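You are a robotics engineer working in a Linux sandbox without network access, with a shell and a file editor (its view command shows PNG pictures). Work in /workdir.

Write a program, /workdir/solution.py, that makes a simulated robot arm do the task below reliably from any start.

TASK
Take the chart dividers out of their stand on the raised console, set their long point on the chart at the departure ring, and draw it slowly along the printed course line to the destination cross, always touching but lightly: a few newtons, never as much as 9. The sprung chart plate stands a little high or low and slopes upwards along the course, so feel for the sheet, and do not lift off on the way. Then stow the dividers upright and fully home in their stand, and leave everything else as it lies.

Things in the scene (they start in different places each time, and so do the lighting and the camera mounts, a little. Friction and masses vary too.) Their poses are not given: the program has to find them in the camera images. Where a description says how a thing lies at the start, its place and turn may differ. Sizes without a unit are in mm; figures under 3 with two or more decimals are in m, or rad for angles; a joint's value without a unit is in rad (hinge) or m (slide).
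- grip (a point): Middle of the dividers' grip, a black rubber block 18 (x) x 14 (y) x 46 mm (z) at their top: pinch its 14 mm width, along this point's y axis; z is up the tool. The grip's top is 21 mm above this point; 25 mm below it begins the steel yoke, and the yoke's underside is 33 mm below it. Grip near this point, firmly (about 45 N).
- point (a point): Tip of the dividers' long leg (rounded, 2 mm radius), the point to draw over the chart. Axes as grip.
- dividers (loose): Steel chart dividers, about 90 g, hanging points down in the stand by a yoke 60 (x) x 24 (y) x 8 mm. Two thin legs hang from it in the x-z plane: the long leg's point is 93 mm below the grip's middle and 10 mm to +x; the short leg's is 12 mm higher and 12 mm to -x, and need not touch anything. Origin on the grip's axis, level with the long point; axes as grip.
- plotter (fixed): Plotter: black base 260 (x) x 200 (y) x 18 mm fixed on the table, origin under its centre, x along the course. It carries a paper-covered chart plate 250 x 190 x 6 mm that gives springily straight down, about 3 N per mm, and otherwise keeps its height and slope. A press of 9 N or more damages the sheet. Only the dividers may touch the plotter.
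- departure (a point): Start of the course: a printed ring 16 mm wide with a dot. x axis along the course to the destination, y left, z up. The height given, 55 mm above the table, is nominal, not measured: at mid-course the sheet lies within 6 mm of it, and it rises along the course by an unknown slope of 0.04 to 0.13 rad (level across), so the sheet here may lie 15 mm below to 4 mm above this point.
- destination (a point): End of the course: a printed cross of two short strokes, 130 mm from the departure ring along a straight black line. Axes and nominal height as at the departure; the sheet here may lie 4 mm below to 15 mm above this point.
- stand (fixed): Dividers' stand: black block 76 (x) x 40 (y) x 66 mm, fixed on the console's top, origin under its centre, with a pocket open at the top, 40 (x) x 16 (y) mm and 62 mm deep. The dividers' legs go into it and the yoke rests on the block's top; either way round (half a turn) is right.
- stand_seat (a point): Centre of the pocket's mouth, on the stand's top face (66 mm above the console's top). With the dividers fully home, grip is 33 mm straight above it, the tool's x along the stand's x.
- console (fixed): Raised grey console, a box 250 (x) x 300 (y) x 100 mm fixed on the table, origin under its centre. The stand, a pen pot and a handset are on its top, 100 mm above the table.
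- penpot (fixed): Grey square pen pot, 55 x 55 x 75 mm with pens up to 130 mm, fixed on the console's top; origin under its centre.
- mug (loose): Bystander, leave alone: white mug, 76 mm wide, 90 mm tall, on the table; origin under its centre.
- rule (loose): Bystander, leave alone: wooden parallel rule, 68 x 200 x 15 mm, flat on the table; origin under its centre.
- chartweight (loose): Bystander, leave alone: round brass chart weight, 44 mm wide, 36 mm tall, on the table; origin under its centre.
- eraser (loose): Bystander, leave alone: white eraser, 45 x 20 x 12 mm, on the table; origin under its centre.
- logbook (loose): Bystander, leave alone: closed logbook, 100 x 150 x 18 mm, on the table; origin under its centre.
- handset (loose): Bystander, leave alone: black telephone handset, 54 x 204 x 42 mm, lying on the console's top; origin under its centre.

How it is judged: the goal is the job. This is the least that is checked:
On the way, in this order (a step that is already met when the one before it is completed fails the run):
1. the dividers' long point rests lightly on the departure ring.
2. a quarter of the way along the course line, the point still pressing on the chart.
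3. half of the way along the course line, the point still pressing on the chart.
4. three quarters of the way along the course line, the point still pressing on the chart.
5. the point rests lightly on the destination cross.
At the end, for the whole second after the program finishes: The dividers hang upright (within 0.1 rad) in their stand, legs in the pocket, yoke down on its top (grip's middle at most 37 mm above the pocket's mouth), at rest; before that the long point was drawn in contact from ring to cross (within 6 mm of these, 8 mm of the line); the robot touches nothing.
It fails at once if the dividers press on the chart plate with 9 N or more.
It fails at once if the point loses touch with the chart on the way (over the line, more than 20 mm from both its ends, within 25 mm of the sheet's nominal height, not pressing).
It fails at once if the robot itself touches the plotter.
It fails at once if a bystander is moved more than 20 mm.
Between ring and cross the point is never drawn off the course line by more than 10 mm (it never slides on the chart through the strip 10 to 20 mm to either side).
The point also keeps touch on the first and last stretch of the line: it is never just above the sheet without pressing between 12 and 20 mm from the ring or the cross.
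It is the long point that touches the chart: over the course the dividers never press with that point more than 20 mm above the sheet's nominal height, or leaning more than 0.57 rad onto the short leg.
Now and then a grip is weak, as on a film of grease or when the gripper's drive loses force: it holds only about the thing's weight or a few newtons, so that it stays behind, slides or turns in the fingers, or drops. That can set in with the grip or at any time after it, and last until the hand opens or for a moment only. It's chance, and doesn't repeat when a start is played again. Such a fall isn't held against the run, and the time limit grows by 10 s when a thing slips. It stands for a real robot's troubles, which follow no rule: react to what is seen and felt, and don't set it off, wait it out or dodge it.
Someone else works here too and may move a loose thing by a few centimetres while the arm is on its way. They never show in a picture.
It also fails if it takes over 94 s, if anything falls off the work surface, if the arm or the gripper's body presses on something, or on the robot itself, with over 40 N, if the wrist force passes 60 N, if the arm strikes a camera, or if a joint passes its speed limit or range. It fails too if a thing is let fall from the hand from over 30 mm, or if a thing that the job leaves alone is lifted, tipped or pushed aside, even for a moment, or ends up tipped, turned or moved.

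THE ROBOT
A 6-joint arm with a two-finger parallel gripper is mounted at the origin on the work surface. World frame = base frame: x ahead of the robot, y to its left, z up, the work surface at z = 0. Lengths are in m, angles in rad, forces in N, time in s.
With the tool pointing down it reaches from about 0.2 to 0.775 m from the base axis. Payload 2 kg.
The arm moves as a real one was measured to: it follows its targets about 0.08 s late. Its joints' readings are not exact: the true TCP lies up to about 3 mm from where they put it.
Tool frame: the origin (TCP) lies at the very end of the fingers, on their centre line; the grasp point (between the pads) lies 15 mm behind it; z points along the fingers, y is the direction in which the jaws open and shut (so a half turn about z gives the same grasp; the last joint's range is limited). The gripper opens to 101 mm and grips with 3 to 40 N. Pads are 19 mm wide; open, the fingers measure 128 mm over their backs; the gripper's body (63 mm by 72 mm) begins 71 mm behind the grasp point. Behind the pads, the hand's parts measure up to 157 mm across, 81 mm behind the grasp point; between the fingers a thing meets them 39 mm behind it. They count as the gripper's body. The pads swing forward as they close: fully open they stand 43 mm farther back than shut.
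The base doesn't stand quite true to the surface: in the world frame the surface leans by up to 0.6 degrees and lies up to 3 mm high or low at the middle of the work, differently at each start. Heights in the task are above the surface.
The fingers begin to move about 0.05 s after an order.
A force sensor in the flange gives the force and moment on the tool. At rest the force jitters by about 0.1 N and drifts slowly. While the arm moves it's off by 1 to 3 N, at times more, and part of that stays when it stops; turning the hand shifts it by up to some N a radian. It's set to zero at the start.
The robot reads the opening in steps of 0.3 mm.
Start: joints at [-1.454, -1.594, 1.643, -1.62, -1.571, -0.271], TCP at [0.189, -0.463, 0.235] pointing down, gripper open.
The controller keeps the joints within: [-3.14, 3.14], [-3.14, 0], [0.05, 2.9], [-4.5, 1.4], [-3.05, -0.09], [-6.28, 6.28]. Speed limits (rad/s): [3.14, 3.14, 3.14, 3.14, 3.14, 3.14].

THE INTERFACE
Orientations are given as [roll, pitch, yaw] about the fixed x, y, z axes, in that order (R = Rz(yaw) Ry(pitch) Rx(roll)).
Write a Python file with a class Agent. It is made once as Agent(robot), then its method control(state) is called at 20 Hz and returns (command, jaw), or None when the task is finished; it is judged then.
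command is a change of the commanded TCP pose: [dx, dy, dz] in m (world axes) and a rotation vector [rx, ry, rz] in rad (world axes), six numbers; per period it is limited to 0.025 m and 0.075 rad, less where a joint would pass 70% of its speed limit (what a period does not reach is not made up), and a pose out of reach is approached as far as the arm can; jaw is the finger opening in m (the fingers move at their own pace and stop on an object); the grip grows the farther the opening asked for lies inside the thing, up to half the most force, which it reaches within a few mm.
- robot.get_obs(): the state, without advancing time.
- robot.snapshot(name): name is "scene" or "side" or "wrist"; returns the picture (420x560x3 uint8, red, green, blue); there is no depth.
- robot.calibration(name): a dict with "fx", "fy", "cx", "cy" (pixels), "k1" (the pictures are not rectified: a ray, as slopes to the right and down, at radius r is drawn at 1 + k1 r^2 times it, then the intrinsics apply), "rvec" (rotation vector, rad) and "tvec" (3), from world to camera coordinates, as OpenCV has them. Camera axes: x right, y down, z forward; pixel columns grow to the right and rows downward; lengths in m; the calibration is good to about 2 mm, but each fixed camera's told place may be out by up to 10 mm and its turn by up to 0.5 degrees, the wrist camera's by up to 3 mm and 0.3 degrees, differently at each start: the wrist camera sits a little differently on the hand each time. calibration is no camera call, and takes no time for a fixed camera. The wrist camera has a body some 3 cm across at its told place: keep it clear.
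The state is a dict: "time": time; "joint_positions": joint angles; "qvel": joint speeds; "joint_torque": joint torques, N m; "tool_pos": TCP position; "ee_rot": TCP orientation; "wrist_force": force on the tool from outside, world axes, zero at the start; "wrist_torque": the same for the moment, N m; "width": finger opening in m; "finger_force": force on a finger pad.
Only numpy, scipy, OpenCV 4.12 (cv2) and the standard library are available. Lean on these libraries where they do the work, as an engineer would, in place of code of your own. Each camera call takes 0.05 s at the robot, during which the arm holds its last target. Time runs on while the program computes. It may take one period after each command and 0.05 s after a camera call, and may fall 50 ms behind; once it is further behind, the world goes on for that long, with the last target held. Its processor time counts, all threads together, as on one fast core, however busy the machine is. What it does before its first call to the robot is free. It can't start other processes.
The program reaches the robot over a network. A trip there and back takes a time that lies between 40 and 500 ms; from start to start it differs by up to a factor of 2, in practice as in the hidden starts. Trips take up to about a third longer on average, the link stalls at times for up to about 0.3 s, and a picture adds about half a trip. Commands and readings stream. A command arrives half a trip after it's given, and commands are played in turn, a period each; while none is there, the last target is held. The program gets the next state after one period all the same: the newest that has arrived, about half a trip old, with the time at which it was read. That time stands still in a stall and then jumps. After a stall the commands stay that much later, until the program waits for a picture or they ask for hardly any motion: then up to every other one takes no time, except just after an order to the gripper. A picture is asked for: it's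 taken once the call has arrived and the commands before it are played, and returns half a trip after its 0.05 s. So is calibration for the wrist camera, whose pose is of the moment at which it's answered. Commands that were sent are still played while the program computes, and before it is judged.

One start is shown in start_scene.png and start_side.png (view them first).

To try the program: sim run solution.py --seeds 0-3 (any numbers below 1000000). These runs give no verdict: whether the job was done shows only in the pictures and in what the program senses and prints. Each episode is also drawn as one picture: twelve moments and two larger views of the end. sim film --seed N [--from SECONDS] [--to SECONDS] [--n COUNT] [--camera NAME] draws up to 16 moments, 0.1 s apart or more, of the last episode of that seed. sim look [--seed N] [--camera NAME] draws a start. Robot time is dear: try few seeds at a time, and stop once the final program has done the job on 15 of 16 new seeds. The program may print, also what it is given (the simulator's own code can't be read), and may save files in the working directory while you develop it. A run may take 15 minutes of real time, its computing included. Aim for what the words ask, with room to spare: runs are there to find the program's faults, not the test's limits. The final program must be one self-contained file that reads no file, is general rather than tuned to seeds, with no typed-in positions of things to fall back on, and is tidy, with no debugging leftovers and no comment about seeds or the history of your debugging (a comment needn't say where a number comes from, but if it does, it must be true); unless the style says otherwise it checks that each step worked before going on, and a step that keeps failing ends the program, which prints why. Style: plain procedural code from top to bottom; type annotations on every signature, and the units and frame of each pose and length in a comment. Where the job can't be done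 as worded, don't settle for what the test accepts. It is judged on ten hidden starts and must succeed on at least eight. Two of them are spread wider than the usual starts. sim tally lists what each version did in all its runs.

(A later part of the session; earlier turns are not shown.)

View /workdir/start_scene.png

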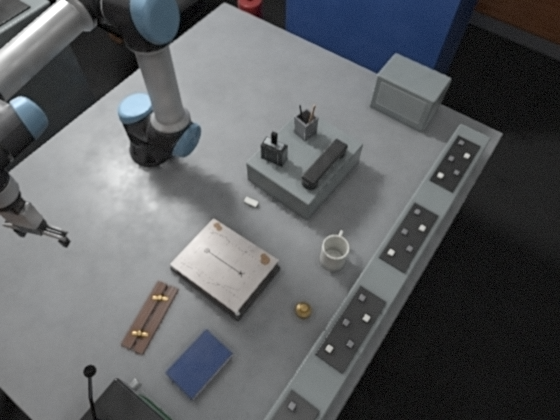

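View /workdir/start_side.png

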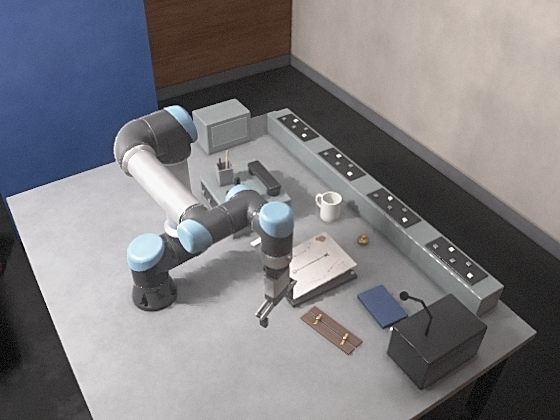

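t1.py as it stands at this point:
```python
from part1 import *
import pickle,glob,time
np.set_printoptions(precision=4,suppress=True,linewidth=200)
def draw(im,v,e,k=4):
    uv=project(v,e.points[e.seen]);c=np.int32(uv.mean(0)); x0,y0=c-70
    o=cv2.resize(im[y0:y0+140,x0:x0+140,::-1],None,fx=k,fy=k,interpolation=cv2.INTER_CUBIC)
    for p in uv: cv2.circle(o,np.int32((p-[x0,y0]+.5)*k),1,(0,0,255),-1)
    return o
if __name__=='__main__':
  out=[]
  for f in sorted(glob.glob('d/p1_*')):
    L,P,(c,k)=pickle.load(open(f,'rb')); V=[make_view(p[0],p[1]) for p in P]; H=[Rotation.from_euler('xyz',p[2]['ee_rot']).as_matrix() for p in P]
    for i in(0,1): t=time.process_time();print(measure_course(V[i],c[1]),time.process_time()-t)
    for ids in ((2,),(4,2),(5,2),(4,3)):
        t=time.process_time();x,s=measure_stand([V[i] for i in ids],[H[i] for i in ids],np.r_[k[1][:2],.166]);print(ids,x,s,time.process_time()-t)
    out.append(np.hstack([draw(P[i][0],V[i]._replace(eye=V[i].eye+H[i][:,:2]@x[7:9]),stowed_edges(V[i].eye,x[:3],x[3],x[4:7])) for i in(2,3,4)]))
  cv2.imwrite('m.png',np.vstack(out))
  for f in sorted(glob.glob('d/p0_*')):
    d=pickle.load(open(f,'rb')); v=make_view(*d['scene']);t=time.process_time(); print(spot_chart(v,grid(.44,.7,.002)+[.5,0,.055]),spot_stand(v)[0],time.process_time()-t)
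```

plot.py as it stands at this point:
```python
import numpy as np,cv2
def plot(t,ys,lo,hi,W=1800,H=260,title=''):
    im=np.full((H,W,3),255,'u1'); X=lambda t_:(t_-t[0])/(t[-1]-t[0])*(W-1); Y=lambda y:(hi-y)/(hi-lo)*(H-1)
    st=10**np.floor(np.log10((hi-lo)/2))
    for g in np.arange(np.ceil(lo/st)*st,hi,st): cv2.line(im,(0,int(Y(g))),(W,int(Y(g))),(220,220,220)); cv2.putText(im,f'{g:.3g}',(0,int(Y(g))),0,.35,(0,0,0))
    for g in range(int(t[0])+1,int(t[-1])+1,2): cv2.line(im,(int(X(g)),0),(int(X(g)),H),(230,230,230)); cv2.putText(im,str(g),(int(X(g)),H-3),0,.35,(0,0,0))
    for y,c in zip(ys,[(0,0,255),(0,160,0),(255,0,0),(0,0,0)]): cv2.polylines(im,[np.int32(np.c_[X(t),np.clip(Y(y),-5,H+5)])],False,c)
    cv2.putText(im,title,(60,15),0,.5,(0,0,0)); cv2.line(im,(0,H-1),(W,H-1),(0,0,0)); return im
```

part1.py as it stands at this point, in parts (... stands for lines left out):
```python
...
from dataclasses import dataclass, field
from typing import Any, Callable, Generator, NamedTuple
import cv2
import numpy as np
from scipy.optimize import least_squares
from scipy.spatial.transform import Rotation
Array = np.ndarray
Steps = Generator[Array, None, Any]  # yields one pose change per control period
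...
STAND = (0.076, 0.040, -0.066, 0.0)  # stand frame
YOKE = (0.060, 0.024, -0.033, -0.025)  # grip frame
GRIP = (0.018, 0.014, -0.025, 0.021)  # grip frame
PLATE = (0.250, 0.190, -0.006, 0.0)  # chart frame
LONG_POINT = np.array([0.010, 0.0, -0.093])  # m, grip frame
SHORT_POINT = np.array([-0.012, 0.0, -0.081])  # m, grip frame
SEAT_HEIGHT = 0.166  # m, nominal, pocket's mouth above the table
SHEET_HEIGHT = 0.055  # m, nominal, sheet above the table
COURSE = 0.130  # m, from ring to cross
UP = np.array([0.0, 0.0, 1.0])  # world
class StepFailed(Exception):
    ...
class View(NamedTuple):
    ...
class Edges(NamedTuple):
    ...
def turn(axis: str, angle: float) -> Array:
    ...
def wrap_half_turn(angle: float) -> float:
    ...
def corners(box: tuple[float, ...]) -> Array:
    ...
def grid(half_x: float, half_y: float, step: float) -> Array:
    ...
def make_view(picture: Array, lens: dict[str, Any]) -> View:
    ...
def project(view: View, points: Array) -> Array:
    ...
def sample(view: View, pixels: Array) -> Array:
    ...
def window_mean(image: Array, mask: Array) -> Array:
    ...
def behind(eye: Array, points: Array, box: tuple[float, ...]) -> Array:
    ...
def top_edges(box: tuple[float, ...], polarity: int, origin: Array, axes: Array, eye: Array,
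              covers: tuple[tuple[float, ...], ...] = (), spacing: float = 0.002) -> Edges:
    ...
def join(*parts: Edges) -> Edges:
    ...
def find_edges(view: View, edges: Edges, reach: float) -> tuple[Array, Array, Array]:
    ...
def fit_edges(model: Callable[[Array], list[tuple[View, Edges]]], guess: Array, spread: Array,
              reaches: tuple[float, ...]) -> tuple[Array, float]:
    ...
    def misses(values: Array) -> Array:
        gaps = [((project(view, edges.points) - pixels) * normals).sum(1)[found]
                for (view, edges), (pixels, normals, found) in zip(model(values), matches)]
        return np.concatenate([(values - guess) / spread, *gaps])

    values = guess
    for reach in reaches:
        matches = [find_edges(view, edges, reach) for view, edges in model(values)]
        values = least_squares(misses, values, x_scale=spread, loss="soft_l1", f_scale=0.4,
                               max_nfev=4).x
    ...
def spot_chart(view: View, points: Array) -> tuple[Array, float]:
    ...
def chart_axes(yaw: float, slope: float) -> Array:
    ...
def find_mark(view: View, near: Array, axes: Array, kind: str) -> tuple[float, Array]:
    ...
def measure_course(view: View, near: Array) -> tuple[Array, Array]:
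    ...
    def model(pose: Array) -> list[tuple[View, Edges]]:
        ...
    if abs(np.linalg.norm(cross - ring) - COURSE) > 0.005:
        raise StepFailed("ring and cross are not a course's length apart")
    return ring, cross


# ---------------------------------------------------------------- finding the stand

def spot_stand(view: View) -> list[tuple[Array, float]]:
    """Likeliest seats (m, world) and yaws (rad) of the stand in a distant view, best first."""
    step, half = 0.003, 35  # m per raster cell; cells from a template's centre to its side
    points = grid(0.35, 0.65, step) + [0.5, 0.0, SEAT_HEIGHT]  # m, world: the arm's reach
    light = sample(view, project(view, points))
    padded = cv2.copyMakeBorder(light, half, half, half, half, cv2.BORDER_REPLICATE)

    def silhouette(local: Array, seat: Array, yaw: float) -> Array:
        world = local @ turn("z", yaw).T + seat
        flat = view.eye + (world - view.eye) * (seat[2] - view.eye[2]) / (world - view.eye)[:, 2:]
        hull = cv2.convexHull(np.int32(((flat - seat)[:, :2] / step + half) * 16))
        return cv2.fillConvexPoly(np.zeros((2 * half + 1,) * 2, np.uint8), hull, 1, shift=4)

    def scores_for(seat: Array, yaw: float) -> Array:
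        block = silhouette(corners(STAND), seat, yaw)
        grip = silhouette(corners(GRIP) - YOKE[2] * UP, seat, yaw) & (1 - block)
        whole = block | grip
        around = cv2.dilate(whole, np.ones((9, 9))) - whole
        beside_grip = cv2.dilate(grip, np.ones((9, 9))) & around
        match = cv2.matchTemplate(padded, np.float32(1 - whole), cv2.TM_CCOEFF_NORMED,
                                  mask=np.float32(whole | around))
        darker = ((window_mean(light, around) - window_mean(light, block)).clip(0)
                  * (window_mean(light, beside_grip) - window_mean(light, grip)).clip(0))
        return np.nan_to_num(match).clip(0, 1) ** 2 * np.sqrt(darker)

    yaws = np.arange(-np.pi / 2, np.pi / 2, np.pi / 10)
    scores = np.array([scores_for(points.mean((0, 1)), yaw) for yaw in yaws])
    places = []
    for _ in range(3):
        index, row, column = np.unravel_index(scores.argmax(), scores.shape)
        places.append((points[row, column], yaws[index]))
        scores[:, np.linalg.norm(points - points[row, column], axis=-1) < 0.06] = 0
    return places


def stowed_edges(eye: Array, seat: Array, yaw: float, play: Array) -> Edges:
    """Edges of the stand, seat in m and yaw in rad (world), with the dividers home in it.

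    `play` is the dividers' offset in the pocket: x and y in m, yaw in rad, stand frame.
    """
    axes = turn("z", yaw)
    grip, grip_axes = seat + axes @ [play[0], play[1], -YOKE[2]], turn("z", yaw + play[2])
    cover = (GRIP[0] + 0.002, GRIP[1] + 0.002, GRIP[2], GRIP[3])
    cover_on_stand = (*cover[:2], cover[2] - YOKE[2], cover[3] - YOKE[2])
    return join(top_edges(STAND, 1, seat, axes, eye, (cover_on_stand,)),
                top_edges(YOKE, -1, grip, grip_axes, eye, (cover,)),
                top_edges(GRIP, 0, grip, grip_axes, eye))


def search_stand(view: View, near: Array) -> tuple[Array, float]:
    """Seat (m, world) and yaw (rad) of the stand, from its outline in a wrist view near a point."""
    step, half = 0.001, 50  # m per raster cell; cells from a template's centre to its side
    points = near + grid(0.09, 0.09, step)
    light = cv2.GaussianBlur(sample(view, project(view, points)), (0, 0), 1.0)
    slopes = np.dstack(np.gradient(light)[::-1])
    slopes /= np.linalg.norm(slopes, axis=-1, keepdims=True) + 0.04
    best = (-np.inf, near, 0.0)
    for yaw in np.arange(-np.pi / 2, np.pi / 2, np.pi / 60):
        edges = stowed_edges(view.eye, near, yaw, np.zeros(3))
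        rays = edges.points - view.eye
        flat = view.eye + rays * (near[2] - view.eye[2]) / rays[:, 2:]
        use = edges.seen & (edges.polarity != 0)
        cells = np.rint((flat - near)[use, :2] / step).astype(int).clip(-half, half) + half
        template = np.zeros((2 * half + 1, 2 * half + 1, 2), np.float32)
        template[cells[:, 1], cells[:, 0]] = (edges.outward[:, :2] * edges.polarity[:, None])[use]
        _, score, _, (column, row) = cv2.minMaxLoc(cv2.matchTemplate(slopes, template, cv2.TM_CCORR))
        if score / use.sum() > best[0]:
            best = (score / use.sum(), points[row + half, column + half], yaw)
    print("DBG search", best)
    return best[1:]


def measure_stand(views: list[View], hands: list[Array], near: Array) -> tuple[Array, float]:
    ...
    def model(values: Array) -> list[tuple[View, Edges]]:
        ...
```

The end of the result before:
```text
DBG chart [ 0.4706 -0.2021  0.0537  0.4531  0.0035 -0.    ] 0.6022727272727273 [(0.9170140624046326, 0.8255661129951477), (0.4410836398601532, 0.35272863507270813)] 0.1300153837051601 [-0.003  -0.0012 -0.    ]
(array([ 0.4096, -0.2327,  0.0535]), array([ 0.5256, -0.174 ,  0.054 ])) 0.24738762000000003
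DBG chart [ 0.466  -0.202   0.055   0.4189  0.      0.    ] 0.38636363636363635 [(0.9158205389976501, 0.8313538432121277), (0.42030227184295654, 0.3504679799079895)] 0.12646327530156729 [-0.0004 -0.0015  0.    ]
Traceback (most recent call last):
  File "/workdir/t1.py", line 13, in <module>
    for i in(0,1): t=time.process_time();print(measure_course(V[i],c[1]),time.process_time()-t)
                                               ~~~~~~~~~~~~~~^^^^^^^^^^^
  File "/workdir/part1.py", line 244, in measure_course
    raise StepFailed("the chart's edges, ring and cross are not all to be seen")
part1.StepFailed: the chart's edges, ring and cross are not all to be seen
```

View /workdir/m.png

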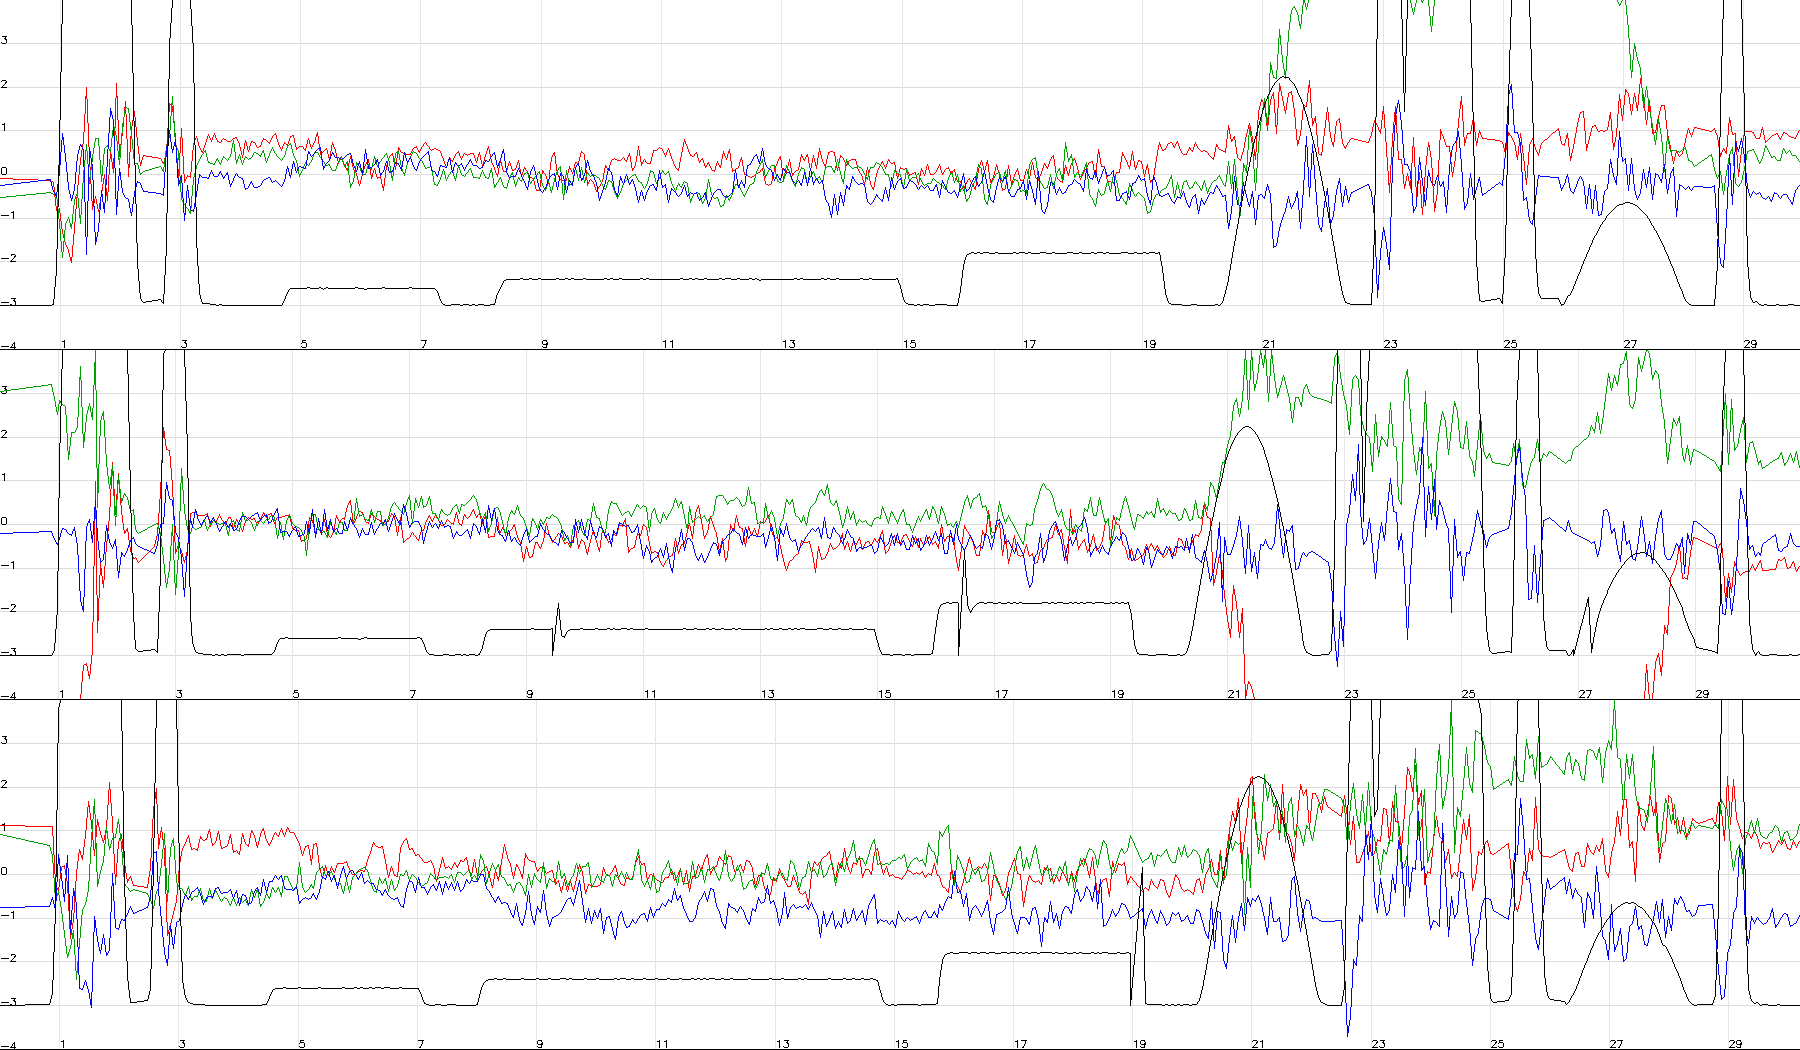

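```bash
cd /workdir; python3 - <<'E'
s=open('part1.py').read()
s=s.replace('''loss="soft_l1", f_scale=0.4,
                               max_nfev=4).x''','''loss="soft_l1", f_scale=reach / 4,
                               ftol=1e-3, max_nfev=15).x''')
open('part1.py','w').write(s)
E
OMP_NUM_THREADS=1 python3 t1.py
```

```text
DBG chart [ 0.4669 -0.2038  0.0532  0.4466  0.0845  0.0036] 1.0 [(0.9006179571151733, 0.8333427906036377), (0.4316593110561371, 0.34749433398246765)] 0.13040061349548937 [-0.0003  0.0001 -0.    ]
(array([ 0.4079, -0.2316,  0.0477]), array([ 0.5253, -0.1759,  0.0587])) 0.28309283700000004
DBG chart [ 0.4645 -0.2039  0.0531  0.4457  0.0821  0.0031] 1.0 [(0.8911609053611755, 0.8420571088790894), (0.4220442771911621, 0.3488137125968933)] 0.13080000000000003 [-0.0004 -0.0002 -0.    ]
(array([ 0.4053, -0.2322,  0.0477]), array([ 0.5229, -0.176 ,  0.0585])) 0.23906960900000007
DBG search (np.float64(0.7361617549773185), array([0.551, 0.15 , 0.166]), np.float64(0.1570796326794921))
(2,) [ 0.5494  0.1491  0.1593  0.1429 -0.0005  0.0007 -0.0007  0.0001 -0.    ] 0.9827586206896551 0.31520517800000014
DBG search (np.float64(0.4248717625935872), array([0.553, 0.149, 0.166]), np.float64(0.10471975511966214))
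DBG search (np.float64(0.7361617549773185), array([0.551, 0.15 , 0.166]), np.float64(0.1570796326794921))
(4, 2) [ 0.5527  0.1489  0.1593  0.1353 -0.0005  0.0011  0.0049  0.0029  0.0015] 0.8752886836027713 0.772873232
DBG search (np.float64(0.5903691908892463), array([0.553, 0.149, 0.166]), np.float64(0.10471975511966214))
DBG search (np.float64(0.7361617549773185), array([0.551, 0.15 , 0.166]), np.float64(0.1570796326794921))
(5, 2) [ 0.5523  0.1484  0.1603  0.1364 -0.0002  0.0011  0.0034  0.0022  0.0016] 0.9032258064516129 0.8965049210000002
DBG search (np.float64(0.4248717625935872), array([0.553, 0.149, 0.166]), np.float64(0.10471975511966214))
DBG search (np.float64(0.6746858076615767), array([0.552, 0.15 , 0.166]), np.float64(0.1570796326794921))
(4, 3) [ 0.5527  0.1488  0.1588  0.1353 -0.001   0.0008  0.0047  0.0032  0.0018] 0.8414634146341463 0.9243775800000003
DBG chart [ 0.4814 -0.2662  0.0615 -0.4858  0.0514  0.0072] 1.0 [(0.9134457111358643, 0.8282610774040222), (0.40606486797332764, 0.35066717863082886)] 0.13040000000000004 [0.0006 0.0006 0.    ]
(array([ 0.4244, -0.2352,  0.0581]), array([ 0.5395, -0.296 ,  0.0648])) 0.3218033020000002
DBG chart [ 0.481  -0.2673  0.0614 -0.4864  0.0464  0.0038] 1.0 [(0.8923689723014832, 0.8383925557136536), (0.41976118087768555, 0.38603445887565613)] 0.13 [0. 0. 0.]
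(array([ 0.4236, -0.2369,  0.0583]), array([ 0.5384, -0.2976,  0.0644])) 0.3120996179999995
DBG search (np.float64(0.8418590545654296), array([0.385, 0.346, 0.166]), np.float64(-0.31415926535897754))
(2,) [ 0.3853  0.3465  0.1678 -0.3366 -0.0002 -0.0001 -0.0086 -0.      0.    ] 0.9913793103448276 0.4906516339999998
DBG search (np.float64(0.7849719912506813), array([0.387, 0.349, 0.166]), np.float64(-0.31415926535897754))
DBG search (np.float64(0.8418590545654296), array([0.385, 0.346, 0.166]), np.float64(-0.31415926535897754))
(4, 2) [ 0.3869  0.347   0.1685 -0.3381 -0.0002  0.0001 -0.0057  0.0012 -0.0009] 0.9654377880184332 0.932100063
DBG search (np.float64(0.827266450562229), array([0.387, 0.349, 0.166]), np.float64(-0.3665191429188075))
DBG search (np.float64(0.8418590545654296), array([0.385, 0.346, 0.166]), np.float64(-0.31415926535897754))
(5, 2) [ 0.387   0.3468  0.1681 -0.3373 -0.0003 -0.     -0.0071  0.0014 -0.0007] 0.981651376146789 0.8464191110000003
DBG search (np.float64(0.7849719912506813), array([0.387, 0.349, 0.166]), np.float64(-0.31415926535897754))
DBG search (np.float64(0.8197850062194483), array([0.385, 0.346, 0.166]), np.float64(-0.31415926535897754))
(4, 3) [ 0.3869  0.3467  0.1685 -0.3387 -0.0003  0.0002 -0.0018  0.0015 -0.0009] 0.9611650485436893 0.7964460749999995
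DBG chart [ 0.4241 -0.2392  0.053  -0.4133  0.0617  0.0058] 1.0 [(0.8897088766098022, 0.8429381251335144), (0.4072251319885254, 0.3734205663204193)] 0.13040061349548934 [0.0004 0.0005 0.    ]
(array([ 0.365 , -0.2124,  0.049 ]), array([ 0.484, -0.265,  0.057])) 0.2819951139999999
DBG chart [ 0.4232 -0.2421  0.0526 -0.4136  0.0633  0.0059] 1.0 [(0.8941213488578796, 0.8255624175071716), (0.4195473790168762, 0.3686468005180359)] 0.1304 [-0.0002  0.0001 -0.    ]
(array([ 0.3634, -0.2158,  0.0485]), array([ 0.4826, -0.2681,  0.0567])) 0.3219776709999991
DBG search (np.float64(0.7485906949607275), array([0.464, 0.316, 0.166]), np.float64(0.1570796326794921))
(2,) [ 0.4634  0.3157  0.1628  0.2122 -0.0007 -0.0001  0.0043  0.      0.    ] 0.9495412844036697 0.45373377000000126
DBG search (np.float64(0.8053311516256894), array([0.462, 0.318, 0.166]), np.float64(0.20943951023932206))
DBG search (np.float64(0.7485906949607275), array([0.464, 0.316, 0.166]), np.float64(0.1570796326794921))
(4, 2) [ 0.4646  0.3182  0.1635  0.2111 -0.0004  0.0001 -0.0024  0.0023 -0.0016] 0.964200477326969 0.8932149700000007
DBG search (np.float64(0.8148936667637519), array([0.462, 0.318, 0.166]), np.float64(0.20943951023932206))
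DBG search (np.float64(0.7485906949607275), array([0.464, 0.316, 0.166]), np.float64(0.1570796326794921))
(5, 2) [ 0.4645  0.3181  0.163   0.2126 -0.0005  0.0001 -0.002   0.0022 -0.0015] 0.9809976247030879 0.9392436530000001
DBG search (np.float64(0.8053311516256894), array([0.462, 0.318, 0.166]), np.float64(0.20943951023932206))
DBG search (np.float64(0.8151523636048099), array([0.464, 0.316, 0.166]), np.float64(0.20943951023932206))
(4, 3) [ 0.4643  0.3179  0.1639  0.2092 -0.0005  0.0001  0.0049  0.0022 -0.0011] 0.9275 0.9291311199999992
(array([ 0.473, -0.207,  0.055]), np.float64(0.5235987755982974)) (array([0.566, 0.27 , 0.166]), np.float64(-1.5707963267948966)) 1.4780763070000003
(array([ 0.477, -0.263,  0.055]), np.float64(-0.5235987755982996)) (array([0.512, 0.348, 0.166]), np.float64(-1.2566370614359172)) 1.1781755080000007
(array([ 0.461, -0.207,  0.055]), np.float64(-0.1047197551196608)) (array([0.551, 0.42 , 0.166]), np.float64(0.6283185307179586)) 1.224743814
(array([ 0.501, -0.187,  0.055]), np.float64(-0.3141592653589802)) (array([0.446, 0.129, 0.166]), np.float64(0.0)) 1.3530775439999996
(array([ 0.569, -0.207,  0.055]), np.float64(0.314159265358978)) (array([0.488, 0.231, 0.166]), np.float64(-1.5707963267948966)) 1.4048446220000024
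(array([ 0.601, -0.075,  0.055]), np.float64(0.314159265358978)) (array([0.434, 0.147, 0.166]), np.float64(0.6283185307179586)) 1.3079757060000006
(array([ 0.593, -0.163,  0.055]), np.float64(-0.3141592653589802)) (array([0.557, 0.366, 0.166]), np.float64(-1.2566370614359172)) 1.4471629060000026
(array([ 0.469, -0.247,  0.055]), np.float64(-0.4188790204786399)) (array([0.47 , 0.213, 0.166]), np.float64(-0.3141592653589793)) 1.4611594770000025
(array([ 0.529, -0.039,  0.055]), np.float64(-0.3141592653589802)) (array([0.419, 0.279, 0.166]), np.float64(-0.9424777960769379)) 1.3587615829999997
(array([ 0.601, -0.195,  0.055]), np.float64(-0.2094395102393205)) (array([0.455, 0.258, 0.166]), np.float64(0.6283185307179586)) 1.4514707149999992
(array([ 0.489, -0.243,  0.055]), np.float64(0.4188790204786377)) (array([0.569, 0.201, 0.166]), np.float64(-1.5707963267948966)) 1.3432171219999987
(array([ 0.497, -0.143,  0.055]), np.float64(-0.4188790204786399)) (array([0.482, 0.291, 0.166]), np.float64(0.6283185307179586)) 1.4388170000000002
(array([ 0.585, -0.171,  0.055]), np.float64(-0.1047197551196608)) (array([0.5  , 0.294, 0.166]), np.float64(-1.5707963267948966)) 1.3494890089999991
(array([ 0.577, -0.167,  0.055]), np.float64(-0.1047197551196608)) (array([0.488, 0.435, 0.166]), np.float64(0.3141592653589793)) 1.3246154959999998
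(array([ 0.593, -0.079,  0.055]), np.float64(-0.4188790204786399)) (array([0.479, 0.312, 0.166]), np.float64(0.6283185307179586)) 1.3276105770000015
(array([ 0.529, -0.183,  0.055]), np.float64(-0.4188790204786399)) (array([0.527, 0.333, 0.166]), np.float64(0.3141592653589793)) 1.4777255949999955
(array([ 0.493, -0.183,  0.055]), np.float64(0.10471975511965859)) (array([0.422, 0.243, 0.166]), np.float64(-0.6283185307179586)) 1.4590991449999962
(array([ 0.577, -0.171,  0.055]), np.float64(-0.4188790204786399)) (array([0.578, 0.252, 0.166]), np.float64(-0.6283185307179586)) 1.3758440580000055
```

```bash
cd /workdir; python3 - <<'E'
s=open('part1.py').read()
a=s.index('def spot_stand'); b=s.index('def stowed_edges')
s=s[:a]+'''def outline_slopes(light: Array) -> Array:
    """Brightness gradient (along columns, along rows), near unit length on any clear edge."""
    slopes = np.dstack(np.gradient(cv2.GaussianBlur(light, (0, 0), 1.0))[::-1])
    return slopes / (np.linalg.norm(slopes, axis=-1, keepdims=True) + 0.04)


def spot_stand(view: View) -> list[tuple[Array, float]]:
    """Likeliest seats (m, world) and yaws (rad) of the stand in a distant view, best first."""
    step, half = 0.003, 32  # m per raster cell; cells from a template's centre to its side

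    def silhouette(local: Array, seat: Array, yaw: float) -> Array:
        rays = local @ turn("z", yaw).T + seat - view.eye
        flat = view.eye + rays * (seat[2] - view.eye[2]) / rays[:, 2:]
        hull = cv2.convexHull(np.int32(((flat - seat)[:, :2] / step + half) * 16))
        return cv2.fillConvexPoly(np.zeros((2 * half + 1,) * 2, np.uint8), hull, 1, shift=4)

    # The outline changes with the line of sight, so the arm's reach is searched tile by tile.
    found = []
    for tile in grid(0.2, 0.6, 0.2).reshape(-1, 3) + [0.5, 0.0, SEAT_HEIGHT]:
        points = tile + grid(0.105 + half * step, 0.105 + half * step, step)  # m, world
        slopes = outline_slopes(sample(view, project(view, points)))
        for yaw in np.arange(-np.pi / 2, np.pi / 2, np.pi / 10):
            block = silhouette(corners(STAND), tile, yaw)
            grip = silhouette(corners(GRIP) - YOKE[2] * UP, tile, yaw) & (1 - block)
            outline = outline_slopes(np.float32(1 - (block | grip)))
            near_grip = cv2.dilate(grip, np.ones((5, 5)))[..., None]
            scores = 1.0
            for part in (outline * near_grip, outline * (1 - near_grip)):
                match = cv2.matchTemplate(slopes, np.float32(part), cv2.TM_CCORR)
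                scores = scores * match.clip(0) / (np.sum(part ** 2) + 1)
            _, score, _, (column, row) = cv2.minMaxLoc(scores)
            found.append((score, points[row + half, column + half], yaw))
    places = []
    for score, seat, yaw in sorted(found, key=lambda entry: -entry[0]):
        if all(np.linalg.norm(seat - other[0]) > 0.06 for other in places):
            places.append((seat, yaw, score))
    return places[:3]


'''+s[b:]
s=s.replace('''    light = cv2.GaussianBlur(sample(view, project(view, points)), (0, 0), 1.0)
    slopes = np.dstack(np.gradient(light)[::-1])
    slopes /= np.linalg.norm(slopes, axis=-1, keepdims=True) + 0.04
''','''    slopes = outline_slopes(sample(view, project(view, points)))
''')
open('part1.py','w').write(s)
E
cat > t0.py <<'E'
from part1 import *
import pickle,glob,time,v as old
np.set_printoptions(precision=3,suppress=True,linewidth=200)
for f in sorted(glob.glob('d/p0_*')):
    d=pickle.load(open(f,'rb')); v=make_view(*d['scene']);t=time.process_time(); r=spot_stand(v);t=time.process_time()-t
    print(old.coarse_stand(old.mkview(*d['scene']))[0][1][:2],*[np.r_[x[0][:2],x[1:]] for x in r],round(t,2))
E
python3 t0.py
```

View /workdir/m.png

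```text
[0.564 0.127] [0.566 0.125 0.314 0.533] [ 0.572  0.263 -0.314  0.455] [0.745 0.194 1.257 0.402] 1.03
[0.378 0.361] [ 0.378  0.361 -0.314  0.597] [ 0.539 -0.702 -0.942  0.362] [ 0.515  0.328 -1.571  0.342] 0.85
[0.549 0.424] [0.539 0.439 0.314 0.636] [ 0.506  0.29  -0.314  0.337] [0.655 0.299 1.257 0.293] 0.87
[0.447 0.121] [ 0.446  0.125 -0.314  0.584] [ 0.479 -0.475 -1.257  0.334] [ 0.655 -0.295  1.257  0.313] 1.15
[0.51  0.376] [ 0.503  0.385 -0.314  0.621] [0.628 0.242 1.257 0.312] [ 0.491  0.224 -0.314  0.3  ] 1.26
[0.429 0.145] [ 0.428  0.146 -0.314  0.605] [ 0.443  0.293 -0.942  0.372] [ 0.521 -0.382 -1.571  0.285] 1.27
[0.582 0.223] [0.578 0.227 0.314 0.549] [ 0.727 -0.298  1.257  0.297] [ 0.56   0.346 -1.571  0.279] 1.26
[0.468 0.214] [ 0.464  0.221 -0.314  0.707] [ 0.482  0.072 -0.314  0.537] [ 0.619  0.182 -1.571  0.456] 1.25
[0.417 0.412] [ 0.416  0.412 -0.628  0.62 ] [ 0.419  0.269 -0.628  0.427] [ 0.527 -0.436 -1.571  0.308] 1.21
[0.45  0.259] [ 0.446  0.266 -0.314  0.687] [ 0.748 -0.316  1.257  0.399] [ 0.769 -0.236  1.257  0.385] 1.21
[0.561 0.352] [0.554 0.361 0.314 0.558] [ 0.572  0.191 -0.314  0.332] [0.697 0.316 1.257 0.293] 1.19
[0.48  0.298] [0.476 0.305 0.628 0.534] [ 0.521  0.152 -0.628  0.461] [ 0.67  -0.212  1.257  0.36 ] 1.2
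[0.516 0.433] [0.509 0.445 0.314 0.675] [ 0.503  0.287 -0.628  0.512] [ 0.79  -0.042 -0.314  0.32 ] 1.17
[0.48  0.448] [0.479 0.451 0.314 0.799] [ 0.446  0.305 -0.314  0.451] [ 0.569 -0.705 -0.628  0.355] 1.14
[0.471 0.322] [ 0.467  0.322 -0.628  0.567] [ 0.595  0.296 -1.571  0.337] [ 0.554 -0.696 -0.942  0.337] 0.92
[0.522 0.346] [0.521 0.343 0.314 0.644] [ 0.67  -0.313  1.257  0.387] [ 0.551  0.185 -0.314  0.377] 1.23
[0.399 0.394] [ 0.402  0.394 -0.628  0.565] [ 0.419  0.239 -0.314  0.404] [ 0.473 -0.495  1.257  0.314] 1.26
[0.588 0.394] [ 0.584  0.397 -0.314  0.657] [ 0.718 -0.304  1.257  0.496] [ 0.575  0.242 -0.314  0.454] 1.14
```

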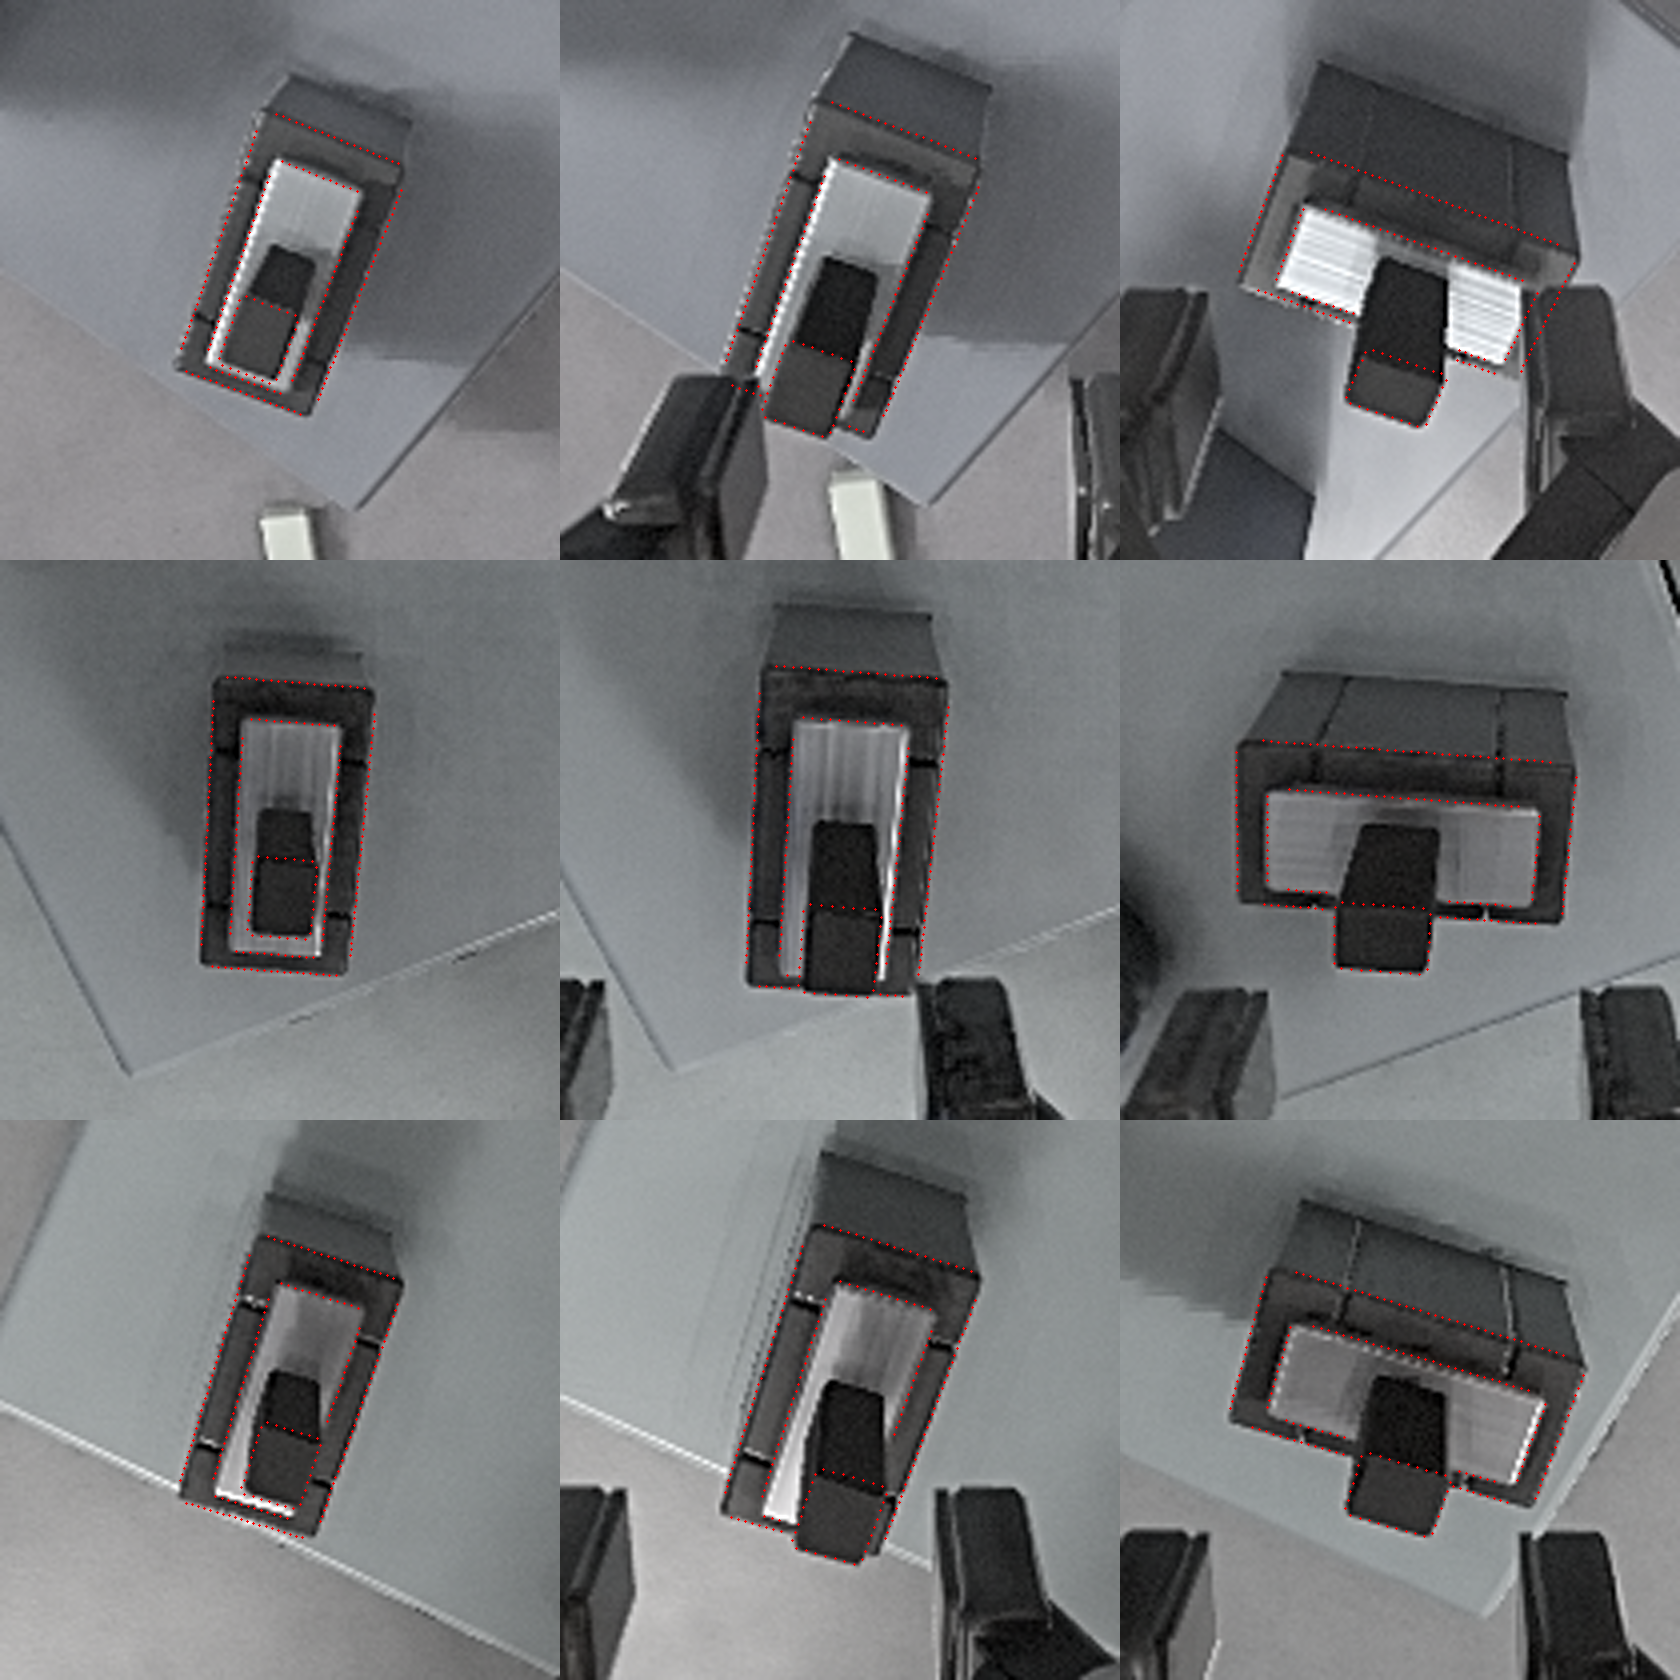

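```bash
cd /workdir; sed -i 's/places.append((seat, yaw, score))/places.append((seat, yaw))/' part1.py
cat > part2.py <<'E'


# ---------------------------------------------------------------- moving and sensing

@dataclass
class Rig:
    """The robot, its newest state, and what has been asked of it so far."""
    robot: Any
    state: dict[str, Any]
    place: Array  # m, world: commanded TCP
    hand: Array  # columns: commanded tool axes in the world
    jaw: float  # m, commanded opening
    lens: dict[str, Any] = field(default_factory=dict)  # of the wrist camera
    camera_place: Array = field(default_factory=lambda: np.zeros(3))  # m, tool
    camera_axes: Array = field(default_factory=lambda: np.eye(3))  # columns, tool

PERIOD=.05
def hand_down(yaw: float) -> Array:
    """Tool axes (world) with the fingers straight down and the tool's x at a yaw (rad)."""
    return turn("z", yaw) @ turn("x", np.pi)


def command(rig: Rig, place: Array, hand: Array) -> Array:
    """The pose change that takes the commanded TCP to a place (m) and axes, world."""
    change = np.r_[place - rig.place, Rotation.from_matrix(hand @ rig.hand.T).as_rotvec()]
    rig.place, rig.hand = place, hand
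    return change


def pause(seconds: float) -> Steps:
    """Hold the pose."""
    for _ in range(round(seconds / PERIOD)):
        yield np.zeros(6)


def move(rig: Rig, place: Array, hand: Array, speed: float = 0.25) -> Steps:
    """Go smoothly and straight to a TCP place (m) and axes, world; `speed` is the mean, m/s."""
    start, start_hand = rig.place, rig.hand
    swing = Rotation.from_matrix(hand @ start_hand.T).as_rotvec()
    distance = np.linalg.norm(place - start)
    seconds = max(distance / speed, np.linalg.norm(swing) / 0.8, np.sqrt(distance * 6), 0.2)
    for share in (1 - np.cos(np.linspace(0, np.pi, int(seconds / PERIOD) + 2)[1:])) / 2:
        yield command(rig, start + share * (place - start),
                      Rotation.from_rotvec(share * swing).as_matrix() @ start_hand)


def settle(rig: Rig) -> Steps:
    """Wait until the arm reports that it has come to its commanded place."""
    for _ in range(60):
        yield np.zeros(6)
        if (np.linalg.norm(rig.state["tool_pos"] - rig.place) < 0.0003
                and np.abs(rig.state["qvel"]).max() < 0.01):
            return
    raise StepFailed("the arm does not get to where it was sent")


def look(rig: Rig) -> Generator[Array, None, View]:
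    """Come to rest and take a picture with the wrist camera."""
    yield from settle(rig)
    view = make_view(rig.robot.snapshot("wrist"), rig.lens)
    return view._replace(axes=rig.hand @ rig.camera_axes, eye=rig.place + rig.hand @ rig.camera_place)


def rest_force(rig: Rig) -> Generator[Array, None, Array]:
    """Come to rest and return the mean force reading (N, world), as a zero for what follows."""
    yield from settle(rig)
    readings = []
    for _ in range(6):
        yield np.zeros(6)
        readings.append(rig.state["wrist_force"])
    return np.mean(readings, axis=0)


def feel_down(rig: Rig, lowest: float, zero: Array, force: float, lead: float) -> Generator[Array, None, bool]:
    """Lower the hand until it is pushed up with `force` N; False if it gets to `lowest` first.

    The command stays within `lead` m of the reported height, so a late reading can't cause a
    hard press. `lowest` is a TCP height in m, world; `zero` the force reading (N) when free.
    """
    while rig.state["wrist_force"][2] - zero[2] < force:
        height = rig.state["tool_pos"][2]
        if height < lowest:
            return False
        drop = np.clip(rig.place[2] - height + lead, 0, lead / 4)
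        yield command(rig, rig.place - drop * UP, rig.hand)
    return True

def job(rig):
    told=rig.robot.calibration('wrist'); rig.lens=told; v=make_view(np.zeros((2,2,3),'u1'),told)
    rig.camera_axes=rig.hand.T@v.axes; rig.camera_place=rig.hand.T@(v.eye-rig.place)
    scene=make_view(rig.robot.snapshot('scene'),rig.robot.calibration('scene'))
    C,a=spot_chart(scene,grid(.44,.7,.002)+[.5,0,.055]); S,sy=spot_stand(scene)[0]
    H=hand_down(a-np.pi/2)
    yield from move(rig,C+H@[-.01,0,-.15],H); cv=yield from look(rig); ch=H
    yield from move(rig,np.r_[rig.place[:2],.32],H)
    H1=hand_down(-np.pi/2)
    yield from move(rig,np.r_[S[:2],.30],H1); v1=yield from look(rig)
    S,sy=search_stand(v1,S); H2=hand_down(sy)
    yield from move(rig,np.r_[S[:2],.28],H2); v2=yield from look(rig)
    x,sh=measure_stand([v1,v2],[H1,H2],S); print(x.round(4),sh)
    rig.camera_place=rig.camera_place+[*x[7:9],0]
    ring,cross=measure_course(cv._replace(eye=cv.eye+ch[:,:2]@x[7:9]),C)
    Y=x[:3]+turn('z',x[3])@[x[4],x[5],.008]; H=hand_down(x[3]+x[6])
    rig.jaw=.032
    yield from move(rig,Y+.07*UP,H)
    yield from move(rig,Y+.006*UP,H); rig.jaw=.017
    z=yield from rest_force(rig); yield from pause(.3)
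    ok=yield from feel_down(rig,Y[2]-.007,z,2.5,.0007); h=rig.state['tool_pos'][2]; print('yoke',ok,h-Y[2])
    yield from move(rig,np.r_[Y[:2],h+.0005],H); rig.jaw=0.0; yield from pause(.6); home=rig.place
    print(rig.state['width'],rig.state['finger_force']); yield from look(rig)
    yield from move(rig,home+.02*UP,H,.05); yield from look(rig)
    yield from move(rig,np.r_[Y[:2],.33],H,.15); yield from look(rig)
    d=cross-ring; HD=hand_down(np.arctan2(d[1],d[0])-np.pi/2)
    tip=np.array([.01,0,.0685])
    yield from move(rig,np.r_[ring[:2],.33],HD); yield from look(rig); rig.robot.snapshot('scene');rig.robot.snapshot('side')
    yield from move(rig,ring+.05*UP-HD@tip,HD); yield from look(rig)
    HD=HD@turn('y',-.12)
    yield from move(rig,ring+.007*UP-HD@tip,HD,.1); yield from look(rig)
    z=yield from rest_force(rig); p0=rig.place
    ok=yield from feel_down(rig,rig.place[2]-.015,z,3,.0008); print('sheet',ok,rig.state['tool_pos'][2]-p0[2]+.007)
    yield from pause(.5); yield from look(rig)
    p0=rig.place; u=d/np.linalg.norm(d); off=0; s=0
    while s<.13:
        s+=.008*PERIOD; st=rig.state; sr=(st['tool_pos']-p0)[:2]@u[:2]/(u[:2]@u[:2])
        e=(st['tool_pos']-p0)[2]-sr*u[2]+(st['wrist_force'][2]-z[2]-4)/3000
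        off+=.15*(e-off)
        yield command(rig,p0+s*u+off*UP,HD)
    print('off',off); yield from pause(.5); yield from look(rig)
    yield from move(rig,rig.place+.05*UP,HD,.1); yield from look(rig)
    yield from move(rig,np.r_[rig.place[:2],.33],HD)
    yield from move(rig,np.r_[Y[:2],.33],H)
    yield from move(rig,home+.075*UP,H); yield from look(rig)
    yield from move(rig,home+.003*UP,H,.04); z=yield from rest_force(rig)
    ok=yield from feel_down(rig,home[2]-.004,z,2.5,.0007); print('seat',ok,rig.state['tool_pos'][2]-home[2])
    rig.jaw=.032; yield from pause(.5)
    yield from move(rig,home+.1*UP,H); yield from look(rig)


class Agent:
    """Runs the job one control period at a time."""

    def __init__(self, robot: Any) -> None:
        state = robot.get_obs()
        hand = Rotation.from_euler("xyz", state["ee_rot"]).as_matrix()
        self.rig = Rig(robot, state, np.array(state["tool_pos"]), hand, 0.101)
        self.steps = job(self.rig)

    def control(self, state: dict[str, Any]) -> tuple[Array, float] | None:
        self.rig.state = state
        change = next(self.steps, None)
        return None if change is None else (change, self.rig.jaw)
E
cat > logger.py <<'E'


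import pickle as _pk, os as _os, traceback as _tb
_Agent=Agent
class _R:
    def __init__(s,r): s.r=r; s.pics=[]; s.a=None
    def get_obs(s): return s.r.get_obs()
    def calibration(s,n): return s.r.calibration(n)
    def snapshot(s,n):
        im=s.r.snapshot(n); g=s.a.rig
        s.pics.append(dict(name=n,im=im,t=s.r.get_obs()['time'],place=g.place.copy(),hand=g.hand.copy(),lens=g.lens if n=='wrist' else s.r.calibration(n),cp=g.camera_place.copy(),ca=g.camera_axes.copy())); return im
class Agent:
    def __init__(s,r): s.r=_R(r); s.a=_Agent(s.r); s.r.a=s.a; s.log=[]
    def control(s,st):
        try: o=s.a.control(st)
        except Exception: _tb.print_exc(); print(_tb.format_exc()); o=None
        s.log.append((st,s.a.rig.place.copy()))
        if o is None or st['time']>93 and len(s.log)%40==0:
            _pk.dump((s.log,s.r.pics),open(f'd/r_{_os.getpid()}.pkl','wb'))
            if o is None: print('log',_os.getpid())
        return o
E
cat > show.py <<'E'
import pickle,sys,numpy as np,cv2
from plot import plot
r=[];z=[]
for a in sys.argv[1:]:
    L,P=pickle.load(open(f'd/r_{a}.pkl','rb')); g=lambda k:np.array([l[0][k] for l in L]); t=g('time');F=g('wrist_force')
    r.append(plot(t,[*F.T,g('finger_force')/4],-8,12,H=330,title=a)); r.append(plot(t,[g('tool_pos')[:,2]*1000,g('width')*1000],0,350,H=130))
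    for p in P:
        if p['name']=='wrist':
            c=cv2.resize(p['im'][130:290,195:315,::-1],None,fx=2,fy=2,interpolation=cv2.INTER_CUBIC); cv2.putText(c,f"{a} {p['t']:.1f}",(2,14),0,.5,(0,255,255)); z.append(c)
z+=[z[0]*0]*(-len(z)%8)
cv2.imwrite('m.png',np.vstack(r));cv2.imwrite('m2.png',np.vstack([np.hstack(z[i:i+8]) for i in range(0,len(z),8)]))
E
cat part1.py part2.py logger.py > dev.py; sim run dev.py --seeds 3-4
```

```text
seed 3: ran (52.38 s, 1.91 s of it while the program computed)
  peaks (forces smoothed over 0.04 s; joint_speed as a share of its limit): {'wrist_N': 6.14, 'joint_speed': 0.38}
  printed:
    DBG search (np.float64(0.7937346170114916), array([0.501, 0.264, 0.166]), np.float64(2.220446049250313e-15))
    DBG search (np.float64(0.7977452832599019), array([0.501, 0.264, 0.166]), np.float64(2.220446049250313e-15))
    DBG search (np.float64(0.8136166347546524), array([0.503, 0.265, 0.166]), np.float64(2.220446049250313e-15))
    [ 5.017e-01  2.658e-01  1.612e-01 -2.940e-02 -7.000e-04 -0.000e+00
      1.180e-02 -1.000e-04 -2.000e-04] 0.9710144927536232
    DBG chart [ 0.5466 -0.1231  0.0492  0.0789  0.1049  0.0044] 1.0 [(0.879971981048584, 0.8376702070236206), (0.41552338004112244, 0.32988178730010986)] 0.13000061538315882 [-4.73153299e-05  5.98131473e-04  0.00000000e+00]
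    yoke True 0.002956094975633178
    0.013348 17.952013313770294
    sheet True -0.003559342408928973
    off 0.00022019025180626114
    seat True 0.00013602147447536184
    log 5871
seed 4: ran (55.15 s, 2.54 s of it while the program computed)
  peaks (forces smoothed over 0.04 s; joint_speed as a share of its limit): {'wrist_N': 7.27, 'joint_speed': 0.47}
  printed:
    DBG search (np.float64(0.7954386756533668), array([0.388, 0.439, 0.166]), np.float64(0.314159265358982))
    DBG search (np.float64(0.7887086240117421), array([0.388, 0.439, 0.166]), np.float64(0.314159265358982))
    DBG search (np.float64(0.7836032824569874), array([0.39 , 0.44 , 0.166]), np.float64(0.314159265358982))
    [ 3.885e-01  4.401e-01  1.615e-01  3.011e-01 -2.000e-04  4.000e-04
     -9.500e-03  4.000e-04 -2.000e-04] 0.9437652811735942
    DBG chart [ 0.5285 -0.0281  0.057  -0.4191  0.0941  0.0011] 1.0 [(0.8938079476356506, 0.8449379205703735), (0.4218095541000366, 0.3641999065876007)] 0.12999999999999992 [0.00032559 0.00073075 0.        ]
    yoke True 0.006119988138082705
    0.022152 17.718891585359415
    sheet True -0.002185616603253649
    off 0.0012285149962106892
    seat True 0.0023494830815616874
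    log 5872
seed 3 drawn, picture: /workdir/pics/film_23_3.png
seed 4 drawn, picture: /workdir/pics/film_23_4.png
2 run
```

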